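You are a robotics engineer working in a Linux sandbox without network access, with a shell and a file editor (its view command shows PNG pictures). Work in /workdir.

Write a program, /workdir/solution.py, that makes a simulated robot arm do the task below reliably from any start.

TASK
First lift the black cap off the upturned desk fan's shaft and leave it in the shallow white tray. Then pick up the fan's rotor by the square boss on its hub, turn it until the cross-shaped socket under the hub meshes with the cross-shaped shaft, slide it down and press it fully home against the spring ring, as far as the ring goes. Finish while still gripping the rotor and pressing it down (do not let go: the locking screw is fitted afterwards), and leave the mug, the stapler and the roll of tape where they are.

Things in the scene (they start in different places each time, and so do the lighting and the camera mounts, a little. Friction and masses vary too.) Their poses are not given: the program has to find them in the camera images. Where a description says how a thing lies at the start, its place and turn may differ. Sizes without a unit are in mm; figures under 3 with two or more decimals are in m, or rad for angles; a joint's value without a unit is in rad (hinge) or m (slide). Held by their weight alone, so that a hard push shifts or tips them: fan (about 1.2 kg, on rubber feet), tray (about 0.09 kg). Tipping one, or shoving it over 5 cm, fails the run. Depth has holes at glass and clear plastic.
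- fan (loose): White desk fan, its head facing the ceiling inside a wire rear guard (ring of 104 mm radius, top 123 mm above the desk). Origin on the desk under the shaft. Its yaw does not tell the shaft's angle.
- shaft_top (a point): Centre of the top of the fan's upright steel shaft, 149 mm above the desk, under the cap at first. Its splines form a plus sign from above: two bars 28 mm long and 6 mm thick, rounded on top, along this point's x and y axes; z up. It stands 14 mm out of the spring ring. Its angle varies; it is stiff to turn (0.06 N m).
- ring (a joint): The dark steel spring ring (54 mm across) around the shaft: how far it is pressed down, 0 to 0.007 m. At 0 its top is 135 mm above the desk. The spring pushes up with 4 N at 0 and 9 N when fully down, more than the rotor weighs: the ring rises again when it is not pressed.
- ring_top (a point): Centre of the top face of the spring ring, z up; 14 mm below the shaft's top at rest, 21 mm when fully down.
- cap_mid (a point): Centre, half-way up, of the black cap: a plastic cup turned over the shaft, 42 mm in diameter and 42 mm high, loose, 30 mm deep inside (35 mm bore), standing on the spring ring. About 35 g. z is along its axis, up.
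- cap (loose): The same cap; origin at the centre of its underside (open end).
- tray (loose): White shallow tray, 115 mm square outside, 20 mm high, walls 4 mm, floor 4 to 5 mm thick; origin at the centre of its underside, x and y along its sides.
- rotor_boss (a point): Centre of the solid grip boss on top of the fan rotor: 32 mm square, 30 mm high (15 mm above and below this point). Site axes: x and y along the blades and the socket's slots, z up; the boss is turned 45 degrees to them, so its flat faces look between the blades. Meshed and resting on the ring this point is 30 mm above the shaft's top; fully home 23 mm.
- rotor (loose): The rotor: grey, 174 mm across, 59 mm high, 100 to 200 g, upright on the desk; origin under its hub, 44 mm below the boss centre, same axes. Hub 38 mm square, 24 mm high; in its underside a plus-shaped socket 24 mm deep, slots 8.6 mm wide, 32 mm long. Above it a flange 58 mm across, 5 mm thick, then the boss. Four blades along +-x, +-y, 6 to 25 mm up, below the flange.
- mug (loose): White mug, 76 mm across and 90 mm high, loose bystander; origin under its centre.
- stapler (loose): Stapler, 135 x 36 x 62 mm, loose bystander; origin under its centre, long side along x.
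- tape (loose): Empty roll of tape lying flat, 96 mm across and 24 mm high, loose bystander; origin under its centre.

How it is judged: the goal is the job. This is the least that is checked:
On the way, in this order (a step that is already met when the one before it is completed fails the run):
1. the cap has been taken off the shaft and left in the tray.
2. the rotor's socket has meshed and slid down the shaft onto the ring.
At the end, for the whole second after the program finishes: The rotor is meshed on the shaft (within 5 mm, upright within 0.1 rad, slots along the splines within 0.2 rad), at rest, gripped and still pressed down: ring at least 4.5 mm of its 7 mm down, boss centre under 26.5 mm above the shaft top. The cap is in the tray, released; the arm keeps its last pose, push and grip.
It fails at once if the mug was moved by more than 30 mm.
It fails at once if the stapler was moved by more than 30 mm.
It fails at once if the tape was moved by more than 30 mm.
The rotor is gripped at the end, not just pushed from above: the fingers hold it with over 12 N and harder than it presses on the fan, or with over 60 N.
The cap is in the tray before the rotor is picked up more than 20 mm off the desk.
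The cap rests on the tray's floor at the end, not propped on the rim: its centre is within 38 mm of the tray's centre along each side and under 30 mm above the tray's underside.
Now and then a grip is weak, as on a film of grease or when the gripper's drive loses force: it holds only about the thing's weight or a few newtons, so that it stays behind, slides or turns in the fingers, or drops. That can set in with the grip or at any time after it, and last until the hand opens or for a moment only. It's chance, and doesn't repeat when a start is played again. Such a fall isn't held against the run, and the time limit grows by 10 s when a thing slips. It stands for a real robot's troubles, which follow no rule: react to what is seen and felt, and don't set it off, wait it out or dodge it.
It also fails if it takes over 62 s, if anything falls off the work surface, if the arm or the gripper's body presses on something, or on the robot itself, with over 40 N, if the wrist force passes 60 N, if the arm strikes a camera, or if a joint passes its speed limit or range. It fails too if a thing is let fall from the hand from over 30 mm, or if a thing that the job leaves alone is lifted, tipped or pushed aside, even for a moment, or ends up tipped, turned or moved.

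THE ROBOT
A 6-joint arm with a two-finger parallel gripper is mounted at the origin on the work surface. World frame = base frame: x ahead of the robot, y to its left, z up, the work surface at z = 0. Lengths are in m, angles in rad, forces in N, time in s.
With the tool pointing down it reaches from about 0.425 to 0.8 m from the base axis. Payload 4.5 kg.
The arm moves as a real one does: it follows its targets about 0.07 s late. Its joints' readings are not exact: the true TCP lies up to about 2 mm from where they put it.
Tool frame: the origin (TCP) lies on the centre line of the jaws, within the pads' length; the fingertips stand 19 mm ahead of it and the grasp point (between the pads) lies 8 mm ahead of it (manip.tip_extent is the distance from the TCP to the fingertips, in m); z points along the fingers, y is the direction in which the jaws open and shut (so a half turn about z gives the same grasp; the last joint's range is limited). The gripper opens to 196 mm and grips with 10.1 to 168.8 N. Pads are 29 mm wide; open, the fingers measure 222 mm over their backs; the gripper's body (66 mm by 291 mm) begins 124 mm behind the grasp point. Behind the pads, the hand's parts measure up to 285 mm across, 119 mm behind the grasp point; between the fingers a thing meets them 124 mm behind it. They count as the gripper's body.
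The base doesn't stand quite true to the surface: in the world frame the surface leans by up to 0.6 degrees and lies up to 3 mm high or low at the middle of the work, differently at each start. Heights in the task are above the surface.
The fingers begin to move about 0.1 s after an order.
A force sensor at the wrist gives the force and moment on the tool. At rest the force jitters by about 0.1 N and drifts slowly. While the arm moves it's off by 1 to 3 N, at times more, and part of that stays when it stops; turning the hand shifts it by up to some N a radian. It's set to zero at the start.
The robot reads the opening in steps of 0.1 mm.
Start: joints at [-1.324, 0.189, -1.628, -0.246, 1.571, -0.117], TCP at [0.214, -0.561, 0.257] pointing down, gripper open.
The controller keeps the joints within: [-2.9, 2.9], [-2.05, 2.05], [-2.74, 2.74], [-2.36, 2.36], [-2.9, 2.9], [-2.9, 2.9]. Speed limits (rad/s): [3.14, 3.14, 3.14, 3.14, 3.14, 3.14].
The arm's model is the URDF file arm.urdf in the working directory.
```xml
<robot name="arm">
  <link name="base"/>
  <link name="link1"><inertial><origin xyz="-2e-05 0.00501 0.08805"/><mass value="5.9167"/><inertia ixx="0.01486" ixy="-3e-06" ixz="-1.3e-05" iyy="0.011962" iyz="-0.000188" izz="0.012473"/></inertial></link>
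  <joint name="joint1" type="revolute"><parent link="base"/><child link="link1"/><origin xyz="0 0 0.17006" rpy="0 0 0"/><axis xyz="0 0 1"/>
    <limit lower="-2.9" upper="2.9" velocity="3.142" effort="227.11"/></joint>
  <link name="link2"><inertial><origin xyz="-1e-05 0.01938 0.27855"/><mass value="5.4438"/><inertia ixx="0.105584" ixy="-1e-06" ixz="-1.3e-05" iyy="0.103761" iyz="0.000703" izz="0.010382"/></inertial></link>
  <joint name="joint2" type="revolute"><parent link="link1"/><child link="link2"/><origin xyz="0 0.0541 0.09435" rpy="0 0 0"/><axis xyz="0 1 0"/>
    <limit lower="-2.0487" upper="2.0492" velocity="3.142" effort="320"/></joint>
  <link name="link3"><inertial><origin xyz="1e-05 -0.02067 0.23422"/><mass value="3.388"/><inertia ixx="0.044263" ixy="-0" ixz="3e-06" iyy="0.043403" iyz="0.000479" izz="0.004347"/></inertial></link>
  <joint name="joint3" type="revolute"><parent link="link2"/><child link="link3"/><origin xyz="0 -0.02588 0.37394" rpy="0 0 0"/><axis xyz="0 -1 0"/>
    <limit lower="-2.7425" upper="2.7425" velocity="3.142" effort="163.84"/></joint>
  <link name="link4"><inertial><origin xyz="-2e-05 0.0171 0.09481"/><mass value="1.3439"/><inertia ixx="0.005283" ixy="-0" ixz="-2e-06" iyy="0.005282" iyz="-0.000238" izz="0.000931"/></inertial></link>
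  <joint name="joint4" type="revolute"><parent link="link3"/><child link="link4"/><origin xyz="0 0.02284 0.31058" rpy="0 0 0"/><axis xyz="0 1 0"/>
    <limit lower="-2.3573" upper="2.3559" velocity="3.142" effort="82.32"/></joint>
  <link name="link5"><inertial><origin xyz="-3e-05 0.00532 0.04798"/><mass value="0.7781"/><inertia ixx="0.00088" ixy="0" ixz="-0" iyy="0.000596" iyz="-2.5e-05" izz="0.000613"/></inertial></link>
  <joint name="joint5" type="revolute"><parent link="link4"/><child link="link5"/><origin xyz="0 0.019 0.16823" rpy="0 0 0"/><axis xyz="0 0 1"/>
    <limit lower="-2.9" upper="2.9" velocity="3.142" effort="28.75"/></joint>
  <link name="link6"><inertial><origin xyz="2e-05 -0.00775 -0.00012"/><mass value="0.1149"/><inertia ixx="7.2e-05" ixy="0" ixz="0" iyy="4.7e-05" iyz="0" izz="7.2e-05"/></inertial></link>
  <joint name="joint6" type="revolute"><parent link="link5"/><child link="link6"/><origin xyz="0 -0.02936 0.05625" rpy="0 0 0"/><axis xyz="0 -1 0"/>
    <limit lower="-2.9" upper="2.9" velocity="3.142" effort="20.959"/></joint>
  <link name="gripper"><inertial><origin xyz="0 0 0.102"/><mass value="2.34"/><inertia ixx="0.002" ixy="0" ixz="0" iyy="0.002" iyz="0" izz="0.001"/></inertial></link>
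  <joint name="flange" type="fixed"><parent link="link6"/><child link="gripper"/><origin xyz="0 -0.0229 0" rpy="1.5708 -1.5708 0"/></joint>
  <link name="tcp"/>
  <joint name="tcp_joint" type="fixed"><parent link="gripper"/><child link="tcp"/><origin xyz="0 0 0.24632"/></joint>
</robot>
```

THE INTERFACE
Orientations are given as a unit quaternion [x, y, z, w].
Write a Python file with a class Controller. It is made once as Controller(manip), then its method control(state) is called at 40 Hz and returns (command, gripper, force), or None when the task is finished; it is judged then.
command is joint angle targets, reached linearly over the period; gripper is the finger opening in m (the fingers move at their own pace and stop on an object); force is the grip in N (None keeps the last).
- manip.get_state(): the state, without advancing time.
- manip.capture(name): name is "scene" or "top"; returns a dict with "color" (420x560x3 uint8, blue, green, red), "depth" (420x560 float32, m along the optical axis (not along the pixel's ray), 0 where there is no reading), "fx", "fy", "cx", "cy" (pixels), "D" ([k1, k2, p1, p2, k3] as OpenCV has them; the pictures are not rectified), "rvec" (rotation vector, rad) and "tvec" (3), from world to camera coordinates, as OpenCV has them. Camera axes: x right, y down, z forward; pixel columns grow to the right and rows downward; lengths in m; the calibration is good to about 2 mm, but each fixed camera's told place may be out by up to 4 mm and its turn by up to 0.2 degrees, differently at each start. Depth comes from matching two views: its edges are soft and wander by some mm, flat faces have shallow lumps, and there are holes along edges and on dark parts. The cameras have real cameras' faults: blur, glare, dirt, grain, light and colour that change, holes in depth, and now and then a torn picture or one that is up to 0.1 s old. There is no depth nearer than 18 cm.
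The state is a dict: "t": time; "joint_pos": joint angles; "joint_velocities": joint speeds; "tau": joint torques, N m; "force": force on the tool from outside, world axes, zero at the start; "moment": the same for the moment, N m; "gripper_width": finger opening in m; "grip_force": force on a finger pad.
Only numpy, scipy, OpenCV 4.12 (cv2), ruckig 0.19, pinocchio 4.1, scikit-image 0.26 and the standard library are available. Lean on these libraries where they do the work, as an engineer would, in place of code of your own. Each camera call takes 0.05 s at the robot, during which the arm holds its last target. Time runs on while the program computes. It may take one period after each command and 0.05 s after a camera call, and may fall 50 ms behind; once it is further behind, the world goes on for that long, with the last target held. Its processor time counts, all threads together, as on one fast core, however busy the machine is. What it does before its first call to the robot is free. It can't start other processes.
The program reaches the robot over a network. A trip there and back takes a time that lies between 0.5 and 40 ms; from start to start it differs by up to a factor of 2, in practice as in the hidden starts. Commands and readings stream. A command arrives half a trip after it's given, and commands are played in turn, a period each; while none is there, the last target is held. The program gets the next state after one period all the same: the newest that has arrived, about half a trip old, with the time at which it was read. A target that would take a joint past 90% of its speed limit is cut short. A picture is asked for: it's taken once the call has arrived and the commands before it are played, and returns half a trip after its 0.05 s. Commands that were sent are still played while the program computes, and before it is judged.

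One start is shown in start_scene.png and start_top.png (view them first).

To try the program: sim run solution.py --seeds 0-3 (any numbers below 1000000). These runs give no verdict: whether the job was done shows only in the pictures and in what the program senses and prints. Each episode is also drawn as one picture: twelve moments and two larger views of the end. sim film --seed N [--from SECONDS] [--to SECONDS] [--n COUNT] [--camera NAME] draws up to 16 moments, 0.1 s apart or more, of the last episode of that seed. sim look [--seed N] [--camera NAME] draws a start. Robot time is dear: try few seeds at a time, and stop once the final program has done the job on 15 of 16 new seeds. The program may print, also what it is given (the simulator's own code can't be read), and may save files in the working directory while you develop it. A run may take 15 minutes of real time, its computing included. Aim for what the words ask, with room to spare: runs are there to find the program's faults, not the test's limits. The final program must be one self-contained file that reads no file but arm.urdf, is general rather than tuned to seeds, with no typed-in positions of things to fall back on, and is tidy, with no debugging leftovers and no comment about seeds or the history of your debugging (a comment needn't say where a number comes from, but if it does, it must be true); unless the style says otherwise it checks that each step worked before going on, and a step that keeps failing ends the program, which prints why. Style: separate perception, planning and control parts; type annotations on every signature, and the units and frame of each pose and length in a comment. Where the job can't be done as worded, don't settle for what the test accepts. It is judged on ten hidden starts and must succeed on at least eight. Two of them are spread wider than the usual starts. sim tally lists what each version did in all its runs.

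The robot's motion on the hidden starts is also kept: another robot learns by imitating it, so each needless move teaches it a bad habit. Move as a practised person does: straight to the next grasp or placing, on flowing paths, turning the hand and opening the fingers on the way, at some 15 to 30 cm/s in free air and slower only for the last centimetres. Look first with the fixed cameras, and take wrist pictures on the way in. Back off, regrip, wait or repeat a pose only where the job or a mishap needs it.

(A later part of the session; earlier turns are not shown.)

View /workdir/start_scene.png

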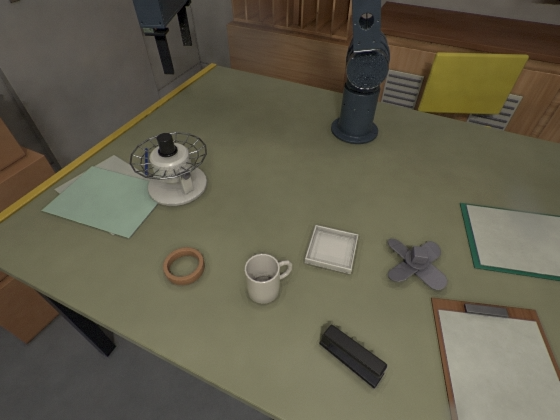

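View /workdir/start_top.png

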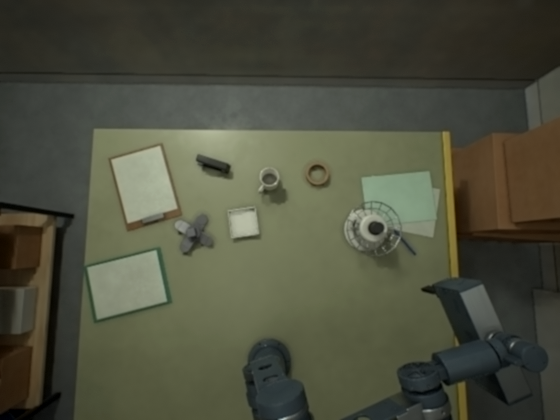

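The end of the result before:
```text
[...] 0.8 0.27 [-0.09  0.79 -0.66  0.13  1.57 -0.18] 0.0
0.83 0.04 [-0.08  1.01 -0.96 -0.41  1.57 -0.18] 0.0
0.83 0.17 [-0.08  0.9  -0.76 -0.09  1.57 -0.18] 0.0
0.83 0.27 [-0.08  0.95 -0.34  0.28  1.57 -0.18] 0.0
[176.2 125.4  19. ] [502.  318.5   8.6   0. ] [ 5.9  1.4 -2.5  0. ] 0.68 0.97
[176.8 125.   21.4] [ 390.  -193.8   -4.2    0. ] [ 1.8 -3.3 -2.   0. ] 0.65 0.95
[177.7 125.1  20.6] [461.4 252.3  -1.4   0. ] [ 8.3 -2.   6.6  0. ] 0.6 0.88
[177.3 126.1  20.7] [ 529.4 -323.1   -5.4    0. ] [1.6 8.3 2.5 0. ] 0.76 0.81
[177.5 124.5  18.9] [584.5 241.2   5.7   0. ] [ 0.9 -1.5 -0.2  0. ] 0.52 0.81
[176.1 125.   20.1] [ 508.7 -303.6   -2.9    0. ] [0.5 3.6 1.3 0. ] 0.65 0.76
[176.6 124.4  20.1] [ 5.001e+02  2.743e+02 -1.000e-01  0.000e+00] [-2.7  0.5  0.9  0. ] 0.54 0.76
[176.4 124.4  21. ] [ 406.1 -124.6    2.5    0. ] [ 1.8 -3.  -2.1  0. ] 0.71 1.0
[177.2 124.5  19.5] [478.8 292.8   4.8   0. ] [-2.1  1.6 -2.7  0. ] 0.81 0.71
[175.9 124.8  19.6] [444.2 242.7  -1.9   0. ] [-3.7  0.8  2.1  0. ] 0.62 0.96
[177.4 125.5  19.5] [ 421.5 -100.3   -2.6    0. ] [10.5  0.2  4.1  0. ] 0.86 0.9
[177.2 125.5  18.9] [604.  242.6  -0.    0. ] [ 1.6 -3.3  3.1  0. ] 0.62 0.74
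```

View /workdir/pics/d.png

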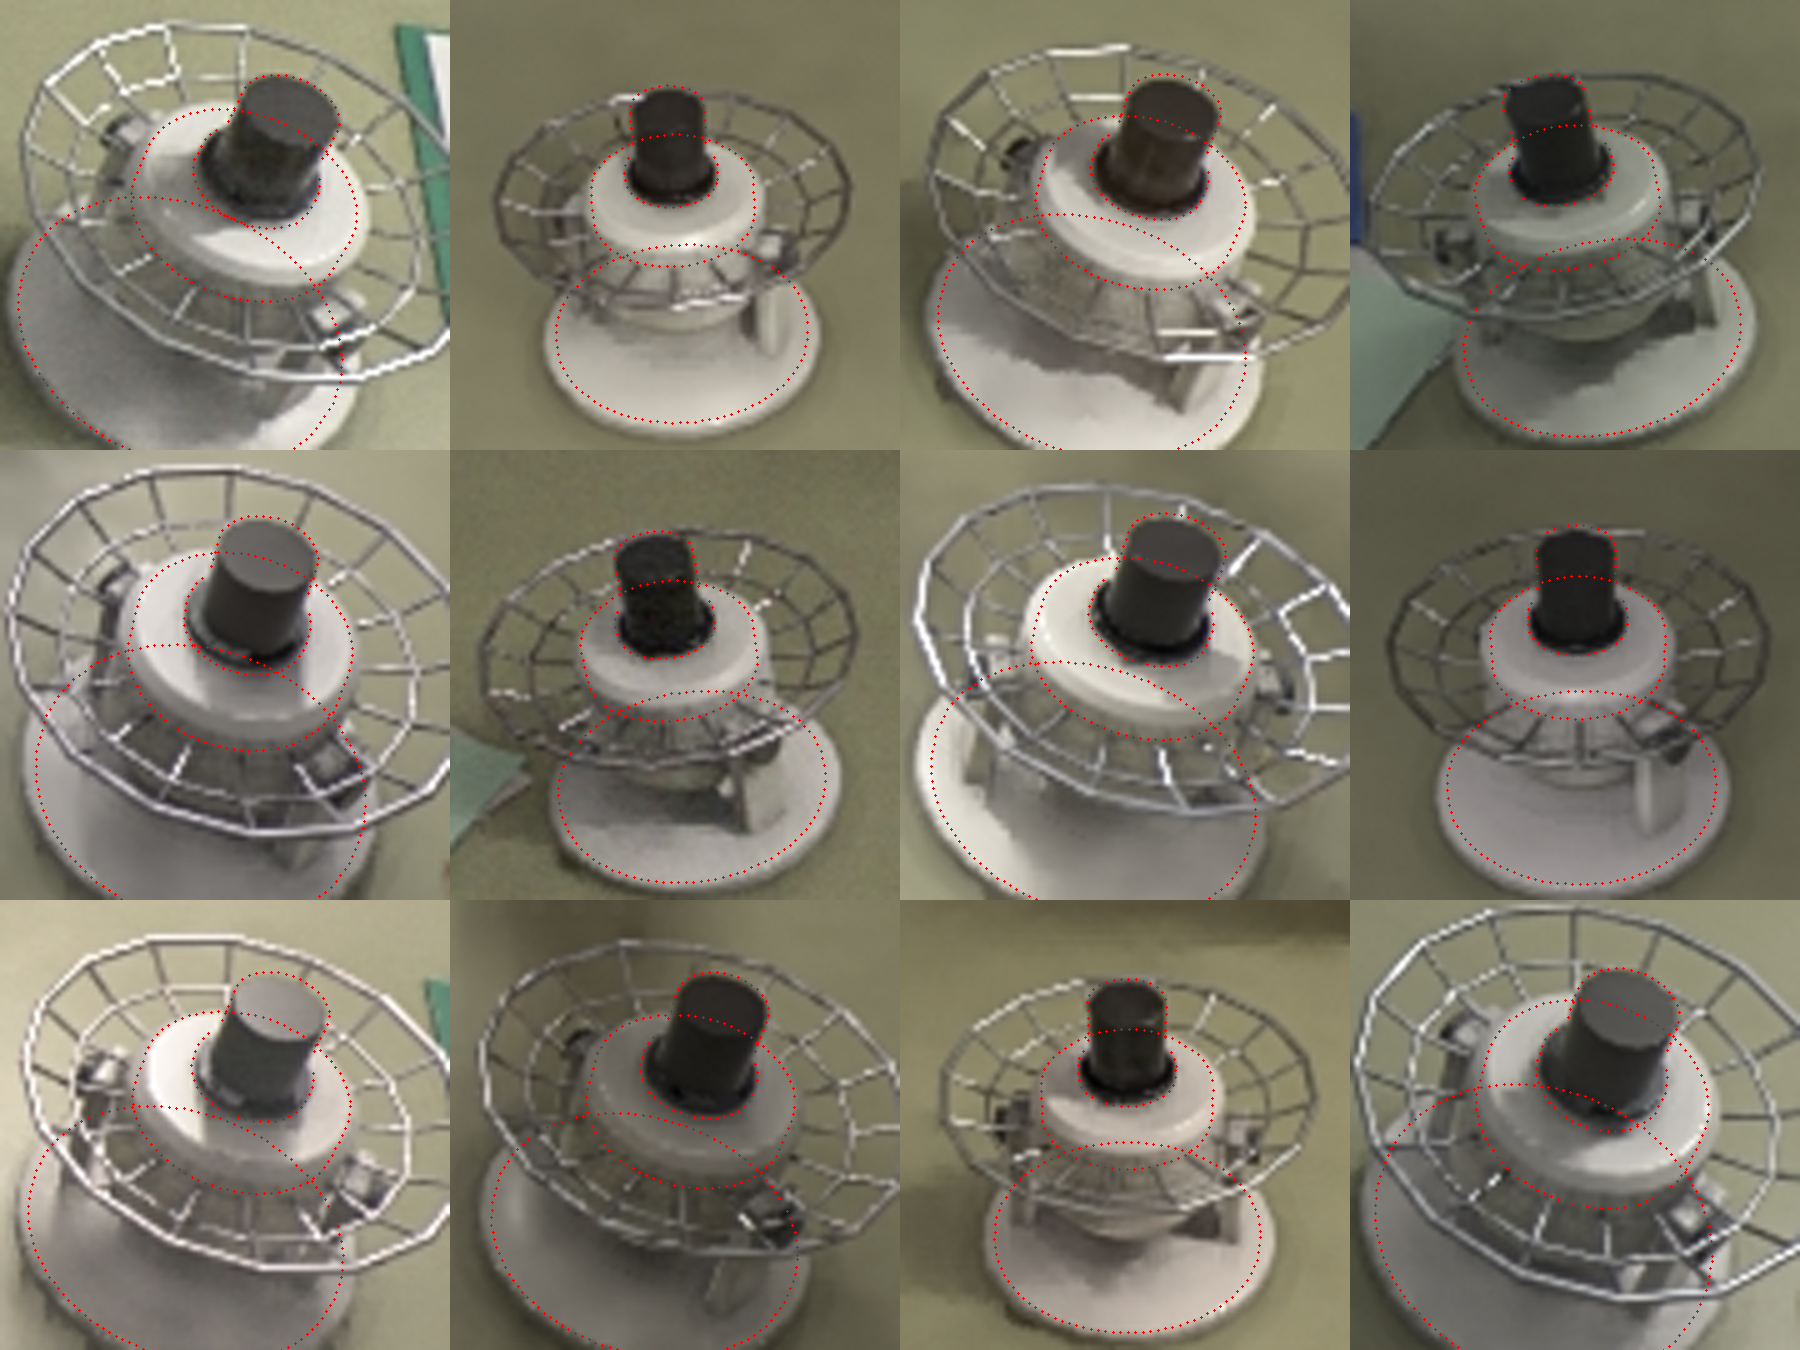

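```bash
cd /workdir; cat > v1_body.py <<'E'

import pinocchio as pin, pickle, os, time
from scipy.ndimage import uniform_filter1d
DT=0.025; UP=np.array([0,0,1.]); TIP=.019
def wrap(a,p): return (a+p/2)%p-p/2
def timed(pts,yaws,v_end=0.0,vmax=.28):
    ds=np.maximum(np.linalg.norm(np.diff(pts,axis=0),axis=1),1e-9); s=np.r_[0,np.cumsum(ds)]
    t=np.gradient(pts,s,axis=0); k=np.linalg.norm(np.gradient(t,s,axis=0),axis=1)
    v=np.minimum.reduce([np.full(len(s),vmax),np.sqrt(1.0/(k+1e-6)),1.5/(abs(np.gradient(yaws,s))+1e-6),.03+3.5*(s[-1]-s)+v_end,.05+6*s])
    v[0]=0;v[-1]=v_end
    for i in range(len(ds)): v[i+1]=min(v[i+1],np.sqrt(v[i]**2+2*.7*ds[i]))
    for i in reversed(range(len(ds))): v[i]=min(v[i],np.sqrt(v[i+1]**2+2*.7*ds[i]))
    T=np.r_[0,np.cumsum(2*ds/(v[1:]+v[:-1]))]
    tt=np.arange(-2*DT,T[-1]+3*DT,DT); X=np.c_[pts,yaws]
    return uniform_filter1d(np.stack([np.interp(tt,T,x) for x in X.T],1),5,axis=0,mode='nearest')
def arc(a,b,out,inn,h0,h1):
    A=a[:3]+UP*out;B=b[:3]+UP*inn; u=np.linspace(0,1,80)[:,None]
    c=(1-u)**3*A+3*u*(1-u)**2*(A+UP*h0)+3*u*u*(1-u)*(B+UP*h1)+u**3*B
    s=np.r_[0,np.cumsum(np.linalg.norm(np.diff(c,axis=0),axis=1))]; s/=s[-1]
    y=a[3]+(b[3]-a[3])*s*s*(3-2*s)
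    pre=np.linspace(a[:3],A,12)[:-1] if out else np.zeros((0,3)); post=np.linspace(B,b[:3],16)[1:] if inn else np.zeros((0,3))
    return np.vstack([pre,c,post]),np.r_[np.full(len(pre),a[3]),y,np.full(len(post),b[3])]
class Controller:
    def __init__(s,manip):
        s.manip=manip; s.m=pin.buildModelFromUrdf('arm.urdf'); s.d=s.m.createData(); s.f=s.m.getFrameId('tcp')
        s.state=manip.get_state(); s.q=s.state['joint_pos'].copy(); s.pose=s.fk(s.q); s.width=.196; s.force=15.
        s.cams={}; s.log=[]; s.pics={}; s.phase=''; s.info={}; s.gen=s.run()
    def fk(s,q):
        pin.framesForwardKinematics(s.m,s.d,q); T=s.d.oMf[s.f]; return np.r_[T.translation,q[0]-q[5]+wrap(np.arctan2(T.rotation[1,0],T.rotation[0,0])-q[0]+q[5],2*np.pi)]
    def go(s,pose):
        R=rot_z(pose[3])@np.diag([1,-1,-1.])
        for i in range(3):
            J=pin.computeFrameJacobian(s.m,s.d,s.q,s.f,pin.LOCAL_WORLD_ALIGNED); pin.framesForwardKinematics(s.m,s.d,s.q); T=s.d.oMf[s.f]
            s.q=s.q+np.linalg.solve(J,np.r_[pose[:3]-T.translation,pin.log3(R@T.rotation.T)])
        s.pose=np.array(pose); return s.q.copy(),s.width,s.force
    def look(s,name,n,tag):
        fr=[s.manip.capture(name) for _ in range(n)]; s.pics[tag,name]=(fr,s.fk(s.state['joint_pos']))
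        if name not in s.cams: s.cams[name]=Camera(fr[0])
        return View(s.cams[name],fr)
    def control(s,st):
        s.state=st; s.log.append((s.phase,st,s.pose.copy(),s.fk(st['joint_pos'])))
        r=next(s.gen,None)
        if r is None:
            os.makedirs('logs',exist_ok=True); pickle.dump((s.log,s.pics,s.info),open(f'logs/r{len(os.listdir("logs")):03d}.pkl','wb'))
        return r
    def move(s,b,*a,**k):
        for p in timed(*arc(s.pose,np.array(b),*a),**k): yield s.go(p)
    def hold(s,n):
        for _ in range(n): yield s.go(s.pose)
    def close(s,f):
        s.width=0;s.force=f
        for i in range(80):
            yield s.go(s.pose)
            if s.state['grip_force']>.7*f: break
        yield from s.hold(6)
    def run(s):
        V=[s.look('scene',3,'start'),s.look('top',2,'start')]; P=[fit_desk(v) for v in V]; H,W=height_map(V,P,(3,1)); desk=np.mean(P,0)
        found=[]
        for sh,r,yaws,clip in((fan_shape,.042,[0],1),(rotor_shape,.09,np.radians(np.arange(0,90,10)),.08),(tray_shape,.085,np.radians([-7,0,7]),.04)):
            S,A=match(H,W,sh,r,yaws,clip)
            if sh is fan_shape: S[H<.15]=-9
            k=np.unravel_index(S.argmax(),S.shape); xy=GRID_ORIGIN+np.array(k)*GRID_CELL; found.append(np.r_[xy,desk@np.r_[xy,1],A[k]])
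        fan,rotor,tray=found
        on=lambda p,c:np.r_[p[:2],c@np.r_[p[:2],1],p[3]]
        fans=[fit_outline(v.camera,v.color,[[cylinder(.027,.127,.135),cylinder(.021,.135,.177)]],on(fan,c),free=(0,1))[0] for v,c in zip(V,P)]
        rotors=[fit_outline(v.camera,features(v.color),[rotor_parts(.0225,.353,.0165)],on(rotor,c))[0] for v,c in zip(V,P)]
        fan=np.mean(fans,0); rotor=np.mean(rotors,0); rotor[3]=rotors[0][3]; s.info.update(fans=fans,rotors=rotors,P=P,tray=tray)
        print(s.manip.get_state()['t'],fans,rotors,tray)
        s.phase='tocap'; s.width=.08
        yield from s.move(np.r_[fan[:3]+UP*(.135+.014+TIP),-np.pi/2],0,.035,0.02,.04)
        s.phase='closecap'; yield from s.close(15)
        s.phase='totray'
        yield from s.move(np.r_[tray[:3]+UP*(.005+.014+TIP+.008),-np.pi/2],.025,.03,.06,.2)
        s.phase='setcap'; yield from s.hold(4); f0=s.state['force'].copy()
        for i in range(60):
            yield s.go(s.pose-[0,0,.015*DT,0])
            if s.state['force'][2]-f0[2]>2: break
        s.phase='opencap'; s.width=.07; yield from s.hold(14)
        s.phase='torotor'; yaw=s.pose[3]+wrap(rotor[3]+np.pi/4-s.pose[3],np.pi/2)
        yield from s.move(np.r_[rotor[:3]+UP*(.029+.007+TIP),yaw],.04,.035,.07,.07)
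        s.phase='closerotor'; yield from s.close(80)
        v=s.look('scene',5,'shaft'); s.look('top',3,'shaft')
        ring=fit_outline(v.camera,v.color,[[cylinder(.027,.127,.135)]],fans[0],free=(0,1))[0]
        s.phase='tofan'; G=.029+.007+TIP
        yield from s.move(np.r_[fan[:3]+UP*(.149+G+.012),yaw],.02,.01,.22,.05)
        s.phase='hover'; yield from s.hold(6)
        v=s.look('scene',4,'hover'); s.look('top',2,'hover')
        g=np.r_[s.pose[:3]-UP*G+fans[0][:3]-fan[:3],rotor[3]]; g[2]=s.pose[2]-G+rotors[0][2]-rotor[2]
        r,qual,_=fit_outline(v.camera,features(v.color),[rotor_parts(.0225,.353,.0165)],g)
        print('hover',ring,g,r,qual); s.info.update(ring=ring,held=r)
        s.phase='align'; tgt=s.pose+np.r_[ring[:2]-r[:2],-.004,0]
        for p in np.linspace(s.pose,tgt,12): yield s.go(p)
        yield from s.hold(6); f0=s.state['force'].copy(); z0=s.pose[2]; y0=s.pose[3]
        s.phase='touch'; turning=False
        for i in range(600):
            f=s.state['force']-f0; dz=z0-s.pose[2]
            if f[2]>2 and not turning: turning=True; s.phase='turn'
            want=4 if dz<.016 else 16
            vz=np.clip((f[2]-want)*.002,-.01,.01)
            w=.4 if turning and dz<.013 and s.pose[3]-y0<1.7 else 0
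            lat=np.clip(f[:2]*.001,-.005,.005)*(dz>.011)
            yield s.go(s.pose+np.r_[lat,vz,w]*DT)
            if dz>.02 and f[2]>14 or s.pose[3]-y0>1.7: break
        s.phase='end'; yield from s.hold(10)
        print('end',s.pose-tgt,s.state['force']-f0); s.look('scene',2,'end')
E
cat perc.py v1_body.py > v1.py; time sim run v1.py --seeds 0-1; ls pics logs
```

```text
seed 0: ran (24.64 s, 0.41 s of it while the program computed)
  peaks (forces smoothed over 0.04 s; joint_speed as a share of its limit): {'wrist_N': 20.99, 'joint_speed': 0.32}
  printed:
    0.825 [array([0.50186592, 0.31859441, 0.00849008, 0.        ]), array([0.50799462, 0.31972321, 0.00645544, 0.        ])] [array([ 0.5456591 , -0.25100386,  0.00360741,  0.72186874]), array([ 0.55526274, -0.25064233,  0.00211905,  0.67239561])] [0.506      0.004      0.00495798 0.        ]
    hover [0.50060309 0.31835215 0.00849008 0.        ] [0.50186592 0.31859441 0.16921694 0.72186874] [0.50198857 0.3178107  0.16921694 0.72860004] 0.7926829268292683
    end [-2.04537613e-03  3.84247456e-04 -3.20640231e-02  1.07000000e+00] [-7.11573622 -4.37134746 21.53903988]
seed 1: ran (22.28 s, 0.75 s of it while the program computed)
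  peaks (forces smoothed over 0.04 s; joint_speed as a share of its limit): {'wrist_N': 17.75, 'joint_speed': 0.36}
  printed:
    1.05 [array([ 0.52942615, -0.32306618, -0.00541416,  0.        ]), array([ 0.5311151 , -0.31495732, -0.00300422,  0.        ])] [array([ 0.41371525,  0.2569594 , -0.00349865,  1.07107635]), array([ 4.14043027e-01,  2.62731842e-01, -7.96807959e-05,  1.05170519e+00])] [ 0.458      -0.044      -0.00289765  0.        ]
    hover [ 0.52981205 -0.32190362 -0.00541416  0.        ] [ 0.52942615 -0.32306618  0.15508132  1.07107635] [ 0.53190919 -0.32048267  0.15508132  1.07833195] 0.7851239669421488
    end [ 0.          0.         -0.00826381  1.7       ] [4.73820815 2.02431835 6.91890136]
seed 0 drawn, picture: /workdir/pics/film_14_0.png
seed 1 drawn, picture: /workdir/pics/film_14_1.png
2 run
logs:
r000.pkl
r001.pkl

pics:
all_scene.png
all_top.png
d.png
film_14_0.png
film_14_1.png

real	0m59.060s
user	0m0.046s
sys	0m0.015s
```

View /workdir/pics/film_14_0.png

```bash
cd /workdir; python -c "import matplotlib; print(matplotlib.__version__)"; cat > show1.py <<'E'
import pickle,sys,numpy as np
np.set_printoptions(precision=2,suppress=True,linewidth=200)
log,pics,info=pickle.load(open(sys.argv[1],'rb'))
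last=None;n=0
for i,(ph,st,cmd,act) in enumerate(log):
    if ph!=last: n=0; print('--',ph)
    step={'closecap':2,'closerotor':2,'setcap':3,'touch':3,'turn':4,'opencap':3}.get(ph,10)
    if n%step==0: print(f"{st['t']:.2f}",cmd*[1e3,1e3,1e3,1],(act-cmd)*1e3,st['force'],st['moment']*1e3,f"{st['gripper_width']*1e3:.1f} {st['grip_force']:.1f}")
    last=ph;n+=1
E
python show1.py logs/r000.pkl
```

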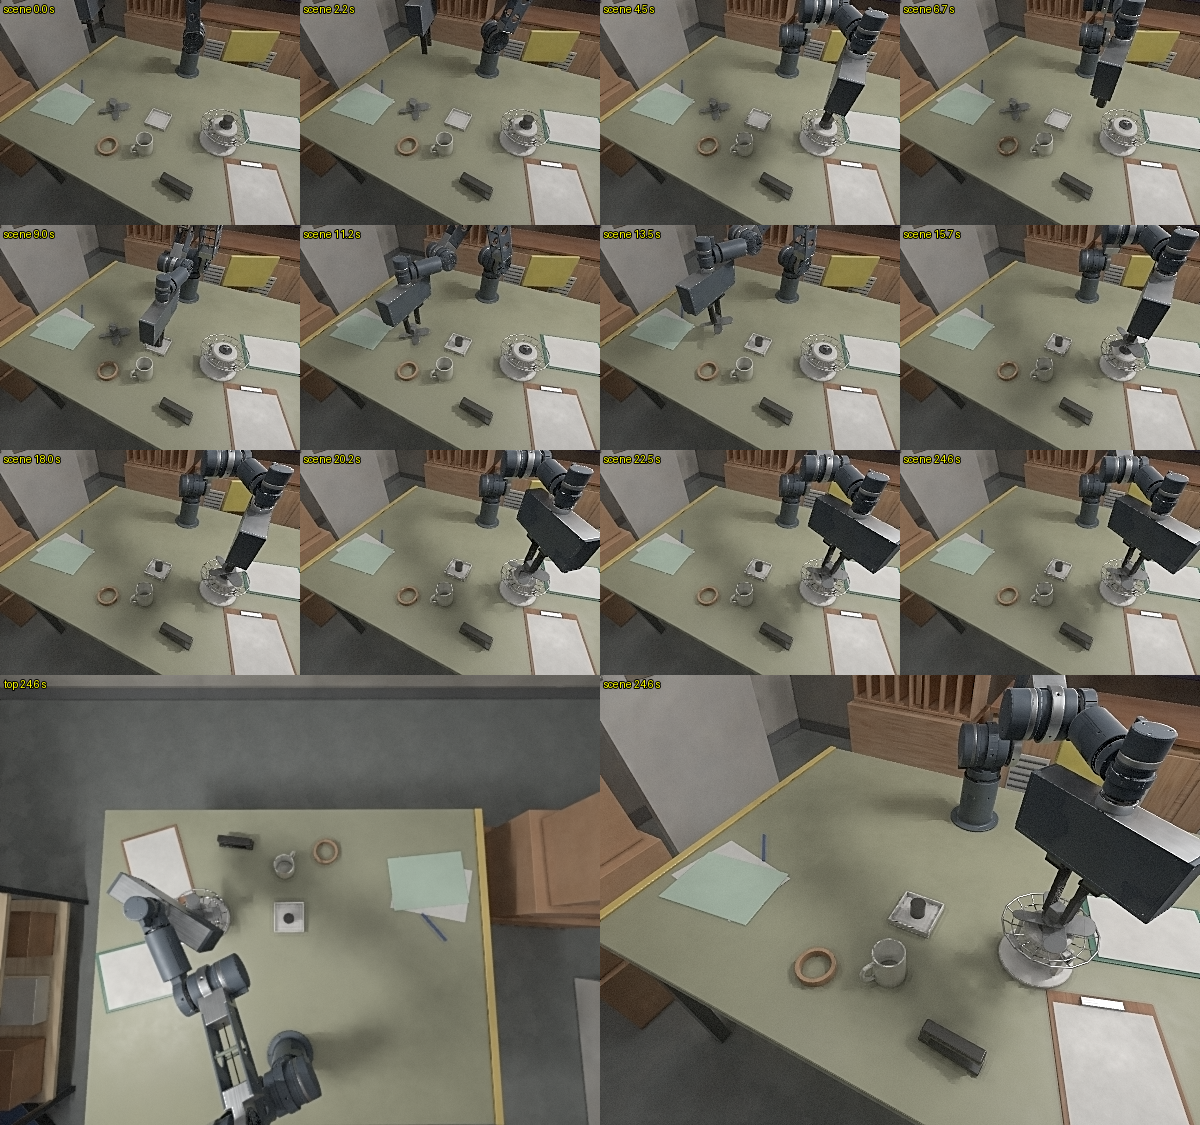

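```text
-- 
0.00 [ 213.41 -560.33  256.95   -1.21] [0. 0. 0. 0.] [0. 0. 0.] [6.96 4.64 2.62] 196.5 0.0
-- tocap
1.07 [ 213.41 -560.33  256.95   -1.21] [-0.   -0.    0.05 -0.  ] [0.02 0.14 0.01] [ 2.05  3.26 -8.39] 196.5 0.0
1.32 [ 223.19 -552.88  261.28   -1.21] [-7.17 -4.88 -2.51  0.56] [-1.1  -0.58  0.47] [-124.39  160.53    0.91] 172.4 0.0
1.57 [ 265.48 -520.67  261.74   -1.23] [-18.5  -14.19   0.95  13.47] [-1.62  0.92 -1.59] [-82.55 130.52   6.45] 117.4 0.0
1.82 [ 321.01 -478.38  257.06   -1.3 ] [-19.8  -15.02   2.36  28.  ] [0.78 1.53 2.55] [ 8.49 -2.17 -3.13] 80.8 0.0
2.08 [ 376.39 -436.21  249.64   -1.39] [-19.75 -14.87   3.91  33.55] [1.24 0.73 0.1 ] [25.2   6.24 -4.57] 80.0 0.0
2.33 [ 431.5  -394.23  239.69   -1.48] [-19.72 -14.76   5.35  31.17] [0.58 0.06 1.49] [ -4.12 -23.94 -10.26] 80.0 0.0
2.58 [ 486.06 -352.68  225.83   -1.55] [-19.84 -14.2    6.45  21.03] [-0.12  2.03 -0.58] [ 29.28   6.14 -16.56] 80.0 0.0
2.83 [ 525.88 -322.36  206.56   -1.57] [-10.77  -7.15   8.08   4.77] [0.82 0.62 0.98] [ 139.1  -172.16  -11.47] 80.0 0.0
3.08 [ 530.27 -319.01  180.92   -1.57] [ 0.35  0.04 10.6   0.62] [-0.57 -0.47 -0.71] [ 29.9  -13.38 -18.02] 80.0 0.0
3.33 [ 530.27 -319.01  166.25   -1.57] [0.13 0.2  4.11 0.34] [-0.95  0.31 -0.78] [  4.8    4.67 -17.57] 80.0 0.0
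-- closecap
3.52 [ 530.27 -319.01  163.79   -1.57] [0.15 0.19 0.58 0.33] [-0.8   0.24 -0.51] [24.12  1.43 -1.32] 80.0 0.0
3.58 [ 530.27 -319.01  163.79   -1.57] [0.16 0.17 0.25 0.33] [-0.03  0.15 -0.56] [16.21  7.77 -4.04] 80.0 0.0
3.62 [ 530.27 -319.01  163.79   -1.57] [0.19 0.15 0.2  0.33] [-0.04  0.23 -0.37] [13.61  3.27 -2.81] 80.0 0.0
3.67 [ 530.27 -319.01  163.79   -1.57] [0.21 0.13 0.23 0.33] [-0.17  0.06 -0.13] [16.1  18.36 -5.37] 75.2 0.0
3.73 [ 530.27 -319.01  163.79   -1.57] [0.22 0.13 0.23 0.34] [-0.05  0.26 -0.24] [ 19.52   2.96 -17.19] 66.3 0.0
3.77 [ 530.27 -319.01  163.79   -1.57] [0.21 0.13 0.23 0.34] [-0.17  0.21 -0.08] [14.53 13.24 -5.28] 55.9 0.0
3.83 [ 530.27 -319.01  163.79   -1.57] [0.21 0.12 0.23 0.32] [ 0.3   0.52 -0.28] [ 62.67 -29.33  -9.23] 45.1 0.0
3.88 [ 530.27 -319.01  163.79   -1.57] [0.28 0.03 0.3  0.25] [ 1.51 -0.15 -0.62] [-144.87 -419.78    3.36] 41.3 15.0
3.92 [ 530.27 -319.01  163.79   -1.57] [0.27 0.   0.29 0.21] [ 1.31 -0.2   0.23] [ -63.61 -412.6     4.61] 41.3 15.0
3.98 [ 530.27 -319.01  163.79   -1.57] [ 0.26 -0.02  0.28  0.18] [ 1.18 -0.01  0.32] [ -67.66 -414.97   -8.23] 41.3 15.0
-- totray
4.03 [ 530.27 -319.01  163.79   -1.57] [ 0.25 -0.04  0.28  0.14] [ 0.9  -0.16  0.48] [ -58.56 -413.31  -11.2 ] 41.3 15.0
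4.28 [ 530.27 -319.01  177.42   -1.57] [ -0.51   0.37 -10.44  -0.1 ] [ 3.79 -1.92 -3.53] [ -606.11 -1030.47    -4.7 ] 41.3 15.0
4.53 [ 525.85 -302.19  212.23   -1.57] [  2.32 -12.39 -13.09  -1.5 ] [ 2.39 -2.18  0.62] [-287.02  -76.43  -15.44] 41.3 15.0
4.78 [ 509.49 -239.93  230.52   -1.57] [  6.39 -25.26  -3.6   -1.78] [ 0.12 -1.4   1.02] [-23.86   9.69   1.92] 41.3 15.0
5.03 [ 491.8  -172.62  226.56   -1.57] [  6.07 -24.77   3.42  -1.34] [-0.95 -1.16  0.56] [38.72  7.67 -7.8 ] 41.3 15.0
5.28 [ 475.3  -109.84  201.61   -1.57] [  5.59 -22.28  11.5   -1.23] [ 0.11 -0.89 -0.46] [61.15 23.64 -3.44] 41.3 15.0
5.53 [463.01 -63.08 152.24  -1.57] [  3.94 -14.92  21.08  -1.03] [0.32 0.74 2.34] [141.39  33.02 -20.48] 41.3 15.0
5.78 [458.24 -44.93  91.14  -1.57] [ 1.07 -4.01 21.09 -0.88] [-1.01  2.3  -1.82] [164.11  45.22  -4.2 ] 41.3 15.0
6.03 [458.   -44.    58.12  -1.57] [-0.17 -0.62  9.21 -1.2 ] [-0.08 -0.29 -1.17] [24.41 12.64  1.93] 41.3 15.0
6.28 [458.   -44.    44.79  -1.57] [ 0.1  -0.66  3.72 -1.23] [-0.78  0.03 -0.35] [ 7.24  6.91 -9.37] 41.3 15.0
-- setcap
6.45 [458.   -44.    43.1   -1.57] [ 0.06 -0.33  0.58 -0.61] [-0.42  0.   -0.87] [ 13.92  28.29 -10.05] 41.3 15.0
6.53 [458.   -44.    43.1   -1.57] [ 0.08 -0.22  0.22 -0.38] [-0.18 -0.33 -0.45] [14.88  9.67 -0.51] 41.3 15.0
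6.60 [458.   -44.    41.98  -1.57] [ 0.17 -0.15  1.27 -0.2 ] [-0.23  0.12 -0.02] [10.94 14.75 -0.86] 41.3 15.0
6.67 [458.   -44.    40.85  -1.57] [ 0.23 -0.11  1.61 -0.09] [-0.53 -0.3   0.04] [ 10.23   6.84 -11.18] 41.3 15.0
6.75 [458.   -44.    39.73  -1.57] [ 0.12 -0.05  1.51 -0.04] [-0.21 -0.06 -0.02] [ 20.14  13.1  -15.96] 41.3 15.0
6.83 [458.   -44.    38.6   -1.57] [ 0.04 -0.02  1.4  -0.01] [-0.56  0.24 -0.55] [17.02 22.24 -8.04] 41.3 15.0
6.90 [458.   -44.    37.48  -1.57] [ 0.01 -0.    1.35  0.  ] [-0.39  0.03 -0.56] [24.3  25.04 -5.82] 41.3 15.0
6.97 [458.   -44.    36.35  -1.57] [0.01 0.   1.33 0.01] [-0.63  0.34  0.04] [13.83 17.86  2.11] 41.3 15.0
7.05 [458.   -44.    35.23  -1.57] [0.   0.01 1.32 0.01] [ 0.28 -0.2  -0.6 ] [18.79 11.84 -6.78] 41.3 15.0
7.12 [458.   -44.    34.1   -1.57] [0.   0.   1.32 0.01] [-0.7   0.28  0.33] [14.81 18.97 -7.75] 41.3 15.0
7.20 [458.   -44.    32.98  -1.57] [0.   0.   1.31 0.01] [-0.95 -0.14 -0.5 ] [ 8.81 22.23  6.92] 41.3 15.0
7.28 [458.   -44.    31.85  -1.57] [0.   0.   1.31 0.01] [-0.46 -0.8  -0.53] [13.57 14.31 -7.29] 41.3 15.0
-- opencap
7.35 [458.   -44.    31.1   -1.57] [ 0.65 -0.16  1.53  0.01] [-4.62  0.16 14.05] [ 258.35 1209.41  -19.54] 41.3 15.0
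7.42 [458.   -44.    31.1   -1.57] [ 1.53 -0.38  1.5   0.01] [-5.1   0.73 18.2 ] [ 345.57 1572.82  -16.02] 41.3 15.0
7.50 [458.   -44.    31.1   -1.57] [ 1.02 -0.25  0.88  0.  ] [-0.95 -0.3   0.4 ] [  4.6   48.31 -12.73] 46.2 0.0
7.58 [458.   -44.    31.1   -1.57] [ 0.41 -0.1   0.31  0.01] [-0.87 -0.08  0.13] [21.66 26.18 -3.24] 60.2 0.0
7.65 [458.   -44.    31.1   -1.57] [ 0.23 -0.05  0.15  0.01] [-0.5  -0.29  0.1 ] [ 10.77  17.89 -17.25] 67.9 0.0
-- torotor
7.70 [458.   -44.    31.1   -1.57] [ 0.17 -0.04  0.09  0.01] [-0.39 -0.28  0.17] [ 6.06 15.07  0.93] 69.3 0.0
7.95 [458.   -44.    44.84  -1.57] [-1.39  0.36 -9.97  0.  ] [ 0.66 -0.01 -0.76] [ 7.08 10.68 -2.76] 70.0 0.0
8.20 [457.15 -38.17  86.21  -1.57] [ -0.05  -4.84 -15.68  -1.99] [-0.2   0.47 -0.67] [-148.62  -18.84   -9.1 ] 70.0 0.0
8.45 [449.4   15.25 116.85  -1.53] [  3.04 -23.19  -9.55 -19.48] [ 1.28 -0.98  0.33] [-97.89  -1.82  -7.27] 70.0 0.0
8.70 [439.54  83.16 130.03  -1.46] [  3.17 -24.77  -4.13 -29.58] [-0.04 -0.43 -1.19] [13.88 18.67  4.94] 70.0 0.0
8.95 [429.49 152.31 132.49  -1.37] [  3.4  -25.06   0.2  -29.94] [-1.43  0.22 -0.5 ] [32.14 18.55  0.33] 70.0 0.0
9.20 [419.59 220.53 122.3   -1.31] [  2.96 -24.48   5.56 -20.09] [1.28 0.77 2.46] [39.11 31.05  1.92] 70.0 0.0
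9.45 [414.   259.    91.72  -1.29] [ 0.93 -7.14 13.15 -2.32] [-1.06  4.07  0.41] [328.9   46.18   4.49] 70.0 0.0
9.70 [413.88 259.85  64.49  -1.29] [-0.27 -0.01  7.71  0.34] [ 0.66 -0.07 -0.03] [ 9.84 28.57 -4.5 ] 70.0 0.0
9.95 [413.88 259.85  54.02  -1.29] [-0.09  0.07  2.48  0.29] [-0.18  0.01 -1.02] [22.91 12.84 -8.19] 70.0 0.0
-- closerotor
10.07 [413.88 259.85  53.21  -1.29] [-0.06  0.09  0.57  0.29] [ 0.48 -0.03 -0.18] [12.51 29.34 13.59] 70.0 0.0
10.12 [413.88 259.85  53.21  -1.29] [-0.04  0.09  0.23  0.29] [0.21 0.07 0.21] [14.72 24.68 -0.12] 70.0 0.0
10.18 [413.88 259.85  53.21  -1.29] [-0.01  0.11  0.16  0.3 ] [0.2  0.08 0.28] [13.51 13.86  8.9 ] 70.0 0.0
10.22 [413.88 259.85  53.21  -1.29] [0.03 0.13 0.17 0.3 ] [ 0.3  -0.06  0.17] [17.   20.21 10.4 ] 65.1 0.0
10.28 [413.88 259.85  53.21  -1.29] [0.05 0.13 0.18 0.3 ] [ 0.25 -0.09 -0.08] [ 7.1  23.43 11.16] 56.3 0.0
10.32 [413.88 259.85  53.21  -1.29] [0.06 0.14 0.18 0.29] [ 0.22 -0.06  0.23] [18.49 30.1  -1.09] 45.9 0.0
10.38 [413.88 259.85  53.21  -1.29] [0.06 0.14 0.17 0.3 ] [0.36 0.09 0.17] [13.58 22.67  1.78] 35.2 0.0
10.43 [413.88 259.85  53.21  -1.29] [0.09 0.15 0.19 0.29] [-0.2  -0.23  1.43] [-100.03  224.12   12.77] 31.7 80.0
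10.47 [413.88 259.85  53.21  -1.29] [0.08 0.15 0.19 0.29] [ 0.03 -0.24  1.41] [-61.59 137.38  -9.85] 31.7 80.0
10.53 [413.88 259.85  53.21  -1.29] [0.08 0.15 0.19 0.29] [-0.19 -0.21  1.48] [-59.   148.07  15.85] 31.7 80.0
-- tofan
11.17 [413.88 259.85  53.21  -1.29] [0.11 0.13 0.17 0.08] [-0.9  -0.25  5.04] [-55.18 610.53  -4.48] 31.7 80.0
11.42 [413.88 259.84  66.89  -1.29] [ -1.68  -0.76 -10.72  -0.12] [ 0.35  0.24 -4.79] [ 4.68 72.44  1.61] 31.7 80.0
11.67 [415.83 250.14 118.57  -1.29] [ -2.64   6.2  -24.    -1.33] [-2.09 -0.15 -3.44] [210.29  73.16  -5.17] 31.7 80.0
11.92 [424.47 207.18 171.96  -1.29] [ -4.11  18.14 -18.07  -0.97] [0.16 1.98 0.48] [140.59  48.28   6.33] 31.7 80.0
12.17 [436.43 147.69 206.35  -1.29] [ -4.96  22.3  -11.93  -1.24] [-0.11  2.11 -2.1 ] [56.58 25.54  0.88] 31.7 80.0
12.42 [449.51  82.65 228.44  -1.29] [-5.28 23.79 -8.23 -1.39] [-1.03 -0.64  1.04] [30.48  8.37 -6.27] 31.7 80.0
12.67 [463.02  15.47 242.59  -1.29] [-5.45 24.47 -5.36 -1.45] [ 0.8  -0.28  1.33] [15.37 43.86  4.89] 31.7 80.0
12.92 [476.71 -52.64 250.95  -1.29] [-5.41 24.82 -2.85 -1.48] [1.83 0.62 0.78] [21.93 19.54  5.94] 31.7 80.0
13.17 [ 490.49 -121.16  254.53   -1.29] [-5.43 25.   -1.18 -1.49] [0.07 1.83 0.74] [12.17 14.49  0.21] 31.7 80.0
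13.42 [ 504.28 -189.77  253.49   -1.29] [-5.86 25.28  0.15 -1.49] [-0.72 -1.03 -2.38] [9.78 8.06 0.29] 31.7 80.0
13.67 [ 517.98 -257.9   246.69   -1.29] [-5.7  25.02  2.57 -1.5 ] [ 1.93  0.37 -1.72] [0.56 1.69 4.74] 31.7 80.0
13.92 [ 527.67 -306.06  234.12   -1.29] [-3.57 13.67  3.91 -1.98] [-0.09 -1.76 -0.85] [-182.62  -49.86    4.86] 31.7 80.0
14.17 [ 530.27 -319.01  218.86   -1.29] [-0.44  1.36  5.47 -0.91] [ 1.15 -1.18  0.75] [-157.36  -44.11    9.58] 31.7 80.0
14.42 [ 530.27 -319.01  211.79   -1.29] [-0.02  0.13  0.87 -0.12] [-0.54  0.13 -2.69] [16.45 17.47  1.17] 31.7 80.0
-- hover
14.44 [ 530.27 -319.01  211.79   -1.29] [-0.03  0.15  0.44 -0.1 ] [-0.47  0.49 -2.95] [32.55 12.25  2.59] 31.7 80.0
-- align
15.04 [ 530.27 -319.01  211.79   -1.29] [0.1  0.05 0.15 0.08] [-0.02  0.32 -1.61] [14.7   8.    3.47] 31.7 80.0
15.29 [ 528.36 -320.3   208.15   -1.29] [0.71 0.55 1.24 0.1 ] [-0.42  0.55 -2.09] [20.56 14.55 -4.37] 31.7 80.0
-- touch
15.49 [ 528.17 -320.43  207.59   -1.29] [-0.06  0.06  0.04 -0.05] [ 0.27 -0.05 -1.41] [ 8.39 -4.25 -1.92] 31.7 80.0
15.57 [ 528.17 -320.43  207.02   -1.29] [ 0.02 -0.    0.62 -0.04] [ 0.08  0.12 -1.33] [20.82 -6.35  5.08] 31.7 80.0
15.64 [ 528.17 -320.43  206.46   -1.29] [ 0.07 -0.03  0.77 -0.03] [-0.25 -0.13 -1.71] [24.5   7.24  2.42] 31.7 80.0
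15.72 [ 528.17 -320.43  205.83   -1.29] [ 0.03 -0.    0.76 -0.03] [-0.02  0.25 -1.82] [25.72 -0.66 -1.77] 31.7 80.0
15.79 [ 528.17 -320.43  205.2    -1.29] [ 0.01  0.01  0.76 -0.03] [-0.05  0.34 -1.82] [15.04 -2.26 -2.27] 31.7 80.0
15.87 [ 528.17 -320.43  204.56   -1.29] [ 0.01  0.01  0.75 -0.03] [-0.5  -0.17 -1.63] [16.85 11.31 -4.82] 31.7 80.0
15.94 [ 528.17 -320.43  203.94   -1.29] [ 0.01  0.01  0.72 -0.03] [ 0.04  0.02 -1.52] [16.83 12.76 -1.93] 31.7 80.0
16.02 [ 528.17 -320.43  203.37   -1.29] [ 0.01  0.01  0.67 -0.03] [-0.37 -0.03 -1.35] [20.14 13.87 -5.39] 31.7 80.0
16.09 [ 528.17 -320.43  202.78   -1.29] [ 0.01  0.01  0.68 -0.03] [-0.76 -0.41 -1.58] [11.37 11.38 -3.88] 31.7 80.0
16.17 [ 528.17 -320.43  202.19   -1.29] [ 0.01  0.01  0.69 -0.03] [-0.33  0.31 -1.19] [17.51 13.49 -3.46] 31.7 80.0
16.24 [ 528.17 -320.43  201.64   -1.29] [ 0.02  0.    0.68 -0.03] [-0.74  0.67  0.14] [66.87 76.58 -7.87] 31.7 80.0
-- turn
16.29 [ 528.17 -320.43  201.49   -1.28] [  0.19  -0.12   0.76 -10.03] [-0.62  0.86  2.17] [193.12 149.71   4.89] 31.7 80.0
16.39 [ 528.17 -320.43  201.56   -1.24] [  0.38  -0.28   0.65 -33.53] [0.14 0.33 2.46] [ 20.72  -2.96 -13.35] 31.7 80.0
16.49 [ 528.17 -320.43  201.48   -1.2 ] [  0.39  -0.28   0.74 -35.53] [0.01 0.1  1.45] [   5.21 -135.15   -5.81] 31.7 80.0
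16.59 [ 528.17 -320.43  201.31   -1.16] [  0.4   -0.28   0.86 -35.73] [0.32 0.71 2.27] [  61.36 -178.45   -5.43] 31.7 80.0
16.69 [ 528.17 -320.43  201.38   -1.12] [  0.49  -0.35   0.78 -35.75] [ 1.42 -0.13  2.85] [  18.3  -246.58   -8.08] 31.7 80.0
16.79 [ 528.17 -320.43  201.47   -1.08] [  0.49  -0.36   0.71 -35.76] [ 1.01 -0.07  2.55] [ -51.62 -289.16   -3.86] 31.7 80.0
16.89 [ 528.17 -320.43  201.46   -1.04] [  0.5   -0.36   0.72 -35.76] [ 1.82 -0.02  2.99] [ -73.29 -301.92  -12.32] 31.7 80.0
16.99 [ 528.17 -320.43  201.74   -1.  ] [  0.5   -0.36   0.45 -35.76] [ 0.67 -0.13  3.95] [-104.25 -303.56  -10.26] 31.7 80.0
17.09 [ 528.17 -320.43  201.97   -0.96] [  0.5   -0.36   0.22 -35.77] [1.32 0.01 3.17] [-109.07 -314.04   -3.38] 31.7 80.0
17.19 [ 528.17 -320.43  202.18   -0.92] [  0.5   -0.36   0.02 -35.77] [1.43 1.11 2.44] [-124.62 -321.24    7.54] 31.7 80.0
17.29 [ 528.17 -320.43  202.23   -0.88] [  0.45  -0.33  -0.02 -35.77] [ 1.7  -0.57  3.12] [-143.02 -310.65   -3.64] 31.7 80.0
17.39 [ 528.17 -320.43  202.22   -0.84] [  0.43  -0.31  -0.   -35.76] [ 1.49 -0.76  2.13] [-140.05 -289.21    2.58] 31.7 80.0
17.49 [ 528.17 -320.43  202.35   -0.8 ] [  0.43  -0.31  -0.12 -35.77] [ 1.9  -0.17  3.25] [-151.32 -284.01    0.48] 31.7 80.0
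17.59 [ 528.17 -320.43  202.5    -0.76] [  0.41  -0.29  -0.26 -35.76] [1.4  0.8  2.86] [-160.15 -285.61    4.58] 31.7 80.0
17.69 [ 528.17 -320.43  202.57   -0.72] [  0.37  -0.26  -0.33 -35.76] [1.67 1.1  2.63] [-148.5  -250.83   -4.84] 31.7 80.0
17.79 [ 528.17 -320.43  202.65   -0.68] [  0.35  -0.25  -0.4  -35.76] [1.68 0.6  2.76] [-163.03 -247.67   17.78] 31.7 80.0
17.89 [ 528.17 -320.43  202.76   -0.64] [  0.33  -0.24  -0.5  -35.77] [2.02 1.12 3.38] [-174.46 -215.74   26.27] 31.7 80.0
17.99 [ 528.17 -320.43  202.84   -0.6 ] [  0.29  -0.24  -0.57 -35.77] [1.18 0.46 2.48] [-172.26 -216.71    7.18] 31.7 80.0
18.09 [ 528.17 -320.43  202.89   -0.56] [  0.26  -0.24  -0.62 -35.76] [ 2.09 -0.02  2.64] [-188.07 -189.78   17.31] 31.7 80.0
18.19 [ 528.17 -320.43  202.98   -0.52] [  0.23  -0.24  -0.7  -35.76] [1.97 0.46 3.32] [-207.06 -175.98   10.05] 31.7 80.0
18.29 [ 528.17 -320.43  203.13   -0.48] [  0.2   -0.23  -0.84 -35.77] [1.62 0.65 1.94] [-182.45 -167.28   13.54] 31.7 80.0
18.39 [ 528.17 -320.43  203.1    -0.44] [  0.17  -0.21  -0.8  -35.76] [2.03 0.57 2.24] [-198.47 -145.8    23.23] 31.7 80.0
18.49 [ 528.17 -320.43  203.15   -0.4 ] [  0.17  -0.21  -0.85 -35.77] [0.4  1.11 2.8 ] [-180.05 -133.72   21.42] 31.7 80.0
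18.59 [ 528.17 -320.43  203.24   -0.36] [  0.16  -0.2   -0.94 -35.77] [0.97 1.38 1.7 ] [-192.05 -126.49   20.24] 31.7 80.0
18.69 [ 528.17 -320.43  203.2    -0.32] [  0.14  -0.18  -0.9  -35.76] [1.69 0.34 2.45] [-182.52 -123.77   29.08] 31.7 80.0
18.79 [ 528.17 -320.43  203.19   -0.28] [  0.14  -0.18  -0.89 -35.77] [0.67 1.49 2.27] [-171.34  -95.09   18.16] 31.7 80.0
18.89 [ 528.17 -320.43  203.17   -0.24] [  0.13  -0.18  -0.88 -35.76] [0.56 0.71 2.61] [-162.88  -75.6    19.02] 31.7 80.0
18.99 [ 528.17 -320.43  203.08   -0.2 ] [  0.13  -0.18  -0.79 -35.76] [0.69 1.43 1.2 ] [-157.88  -35.62   26.91] 31.7 80.0
19.09 [ 528.17 -320.43  202.82   -0.16] [  0.1   -0.21  -0.54 -35.75] [0.84 0.94 0.71] [-141.49   -4.97   29.82] 31.7 80.0
19.19 [ 528.17 -320.43  202.49   -0.12] [  0.1   -0.21  -0.22 -35.75] [0.41 1.04 0.74] [-136.98   12.5    32.11] 31.7 80.0
19.29 [ 528.17 -320.43  202.21   -0.08] [  0.1   -0.25   0.04 -35.75] [1.39 1.53 0.21] [-130.86   49.81   31.28] 31.7 80.0
19.39 [ 528.17 -320.43  201.9    -0.04] [  0.16  -0.3    0.31 -35.75] [1.4  0.56 1.09] [-147.03   48.21   26.64] 31.7 80.0
19.49 [ 528.17 -320.43  201.73    0.  ] [  0.22  -0.35   0.44 -35.75] [0.62 1.37 1.84] [-146.56    7.03   21.92] 31.7 80.0
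19.59 [ 528.17 -320.43  201.56    0.04] [  0.24  -0.36   0.57 -35.75] [0.61 1.37 1.37] [-98.67 -53.15  39.11] 31.7 80.0
19.69 [ 528.17 -320.43  201.43    0.08] [  0.23  -0.34   0.61 -35.74] [0.16 1.65 1.76] [ -21.99 -108.42   36.25] 31.7 80.0
19.79 [ 528.17 -320.43  201.19    0.12] [  0.19  -0.3    0.71 -35.72] [2.05 1.51 0.81] [  59.62 -162.76   44.52] 31.7 80.0
19.89 [ 528.17 -320.43  200.88    0.16] [  0.18  -0.29   0.73 -35.7 ] [1.48 3.48 0.81] [ 184.27 -245.09   53.78] 31.7 80.0
19.99 [ 528.17 -320.43  200.57    0.2 ] [  0.13  -0.24   0.63 -35.69] [1.19 3.03 0.18] [ 300.87 -316.43   43.84] 31.7 80.0
20.09 [ 528.17 -320.43  200.17    0.24] [  0.15  -0.18   0.65 -35.72] [1.47 4.17 0.04] [ 435.77 -420.28   35.77] 31.7 80.0
20.19 [ 528.17 -320.43  199.9     0.28] [  0.37  -0.24   0.78 -35.8 ] [2.25 4.28 2.3 ] [ 385.63 -645.36   17.3 ] 31.7 80.0
20.29 [ 528.17 -320.43  199.8     0.32] [  0.6   -0.26   0.91 -35.85] [3.69 4.05 1.21] [ 344.77 -942.57   -0.55] 31.7 80.0
20.39 [ 528.17 -320.43  199.64    0.36] [  0.82  -0.29   1.16 -35.87] [4.39 3.45 2.55] [  356.99 -1118.01    -3.82] 31.7 80.0
20.49 [ 528.17 -320.43  199.56    0.4 ] [  0.97  -0.34   1.3  -35.89] [4.84 3.34 1.6 ] [  245.96 -1324.     -23.55] 31.7 80.0
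-- end
20.54 [ 528.17 -320.43  199.53    0.41] [  1.01  -0.38   1.36 -25.9 ] [5.17 3.38 3.14] [  135.68 -1316.85   -19.92] 31.7 80.0
Traceback (most recent call last):
  File "<string>", line 1, in <module>
    import matplotlib; print(matplotlib.__version__)
    ^^^^^^^^^^^^^^^^^
ModuleNotFoundError: No module named 'matplotlib'
```

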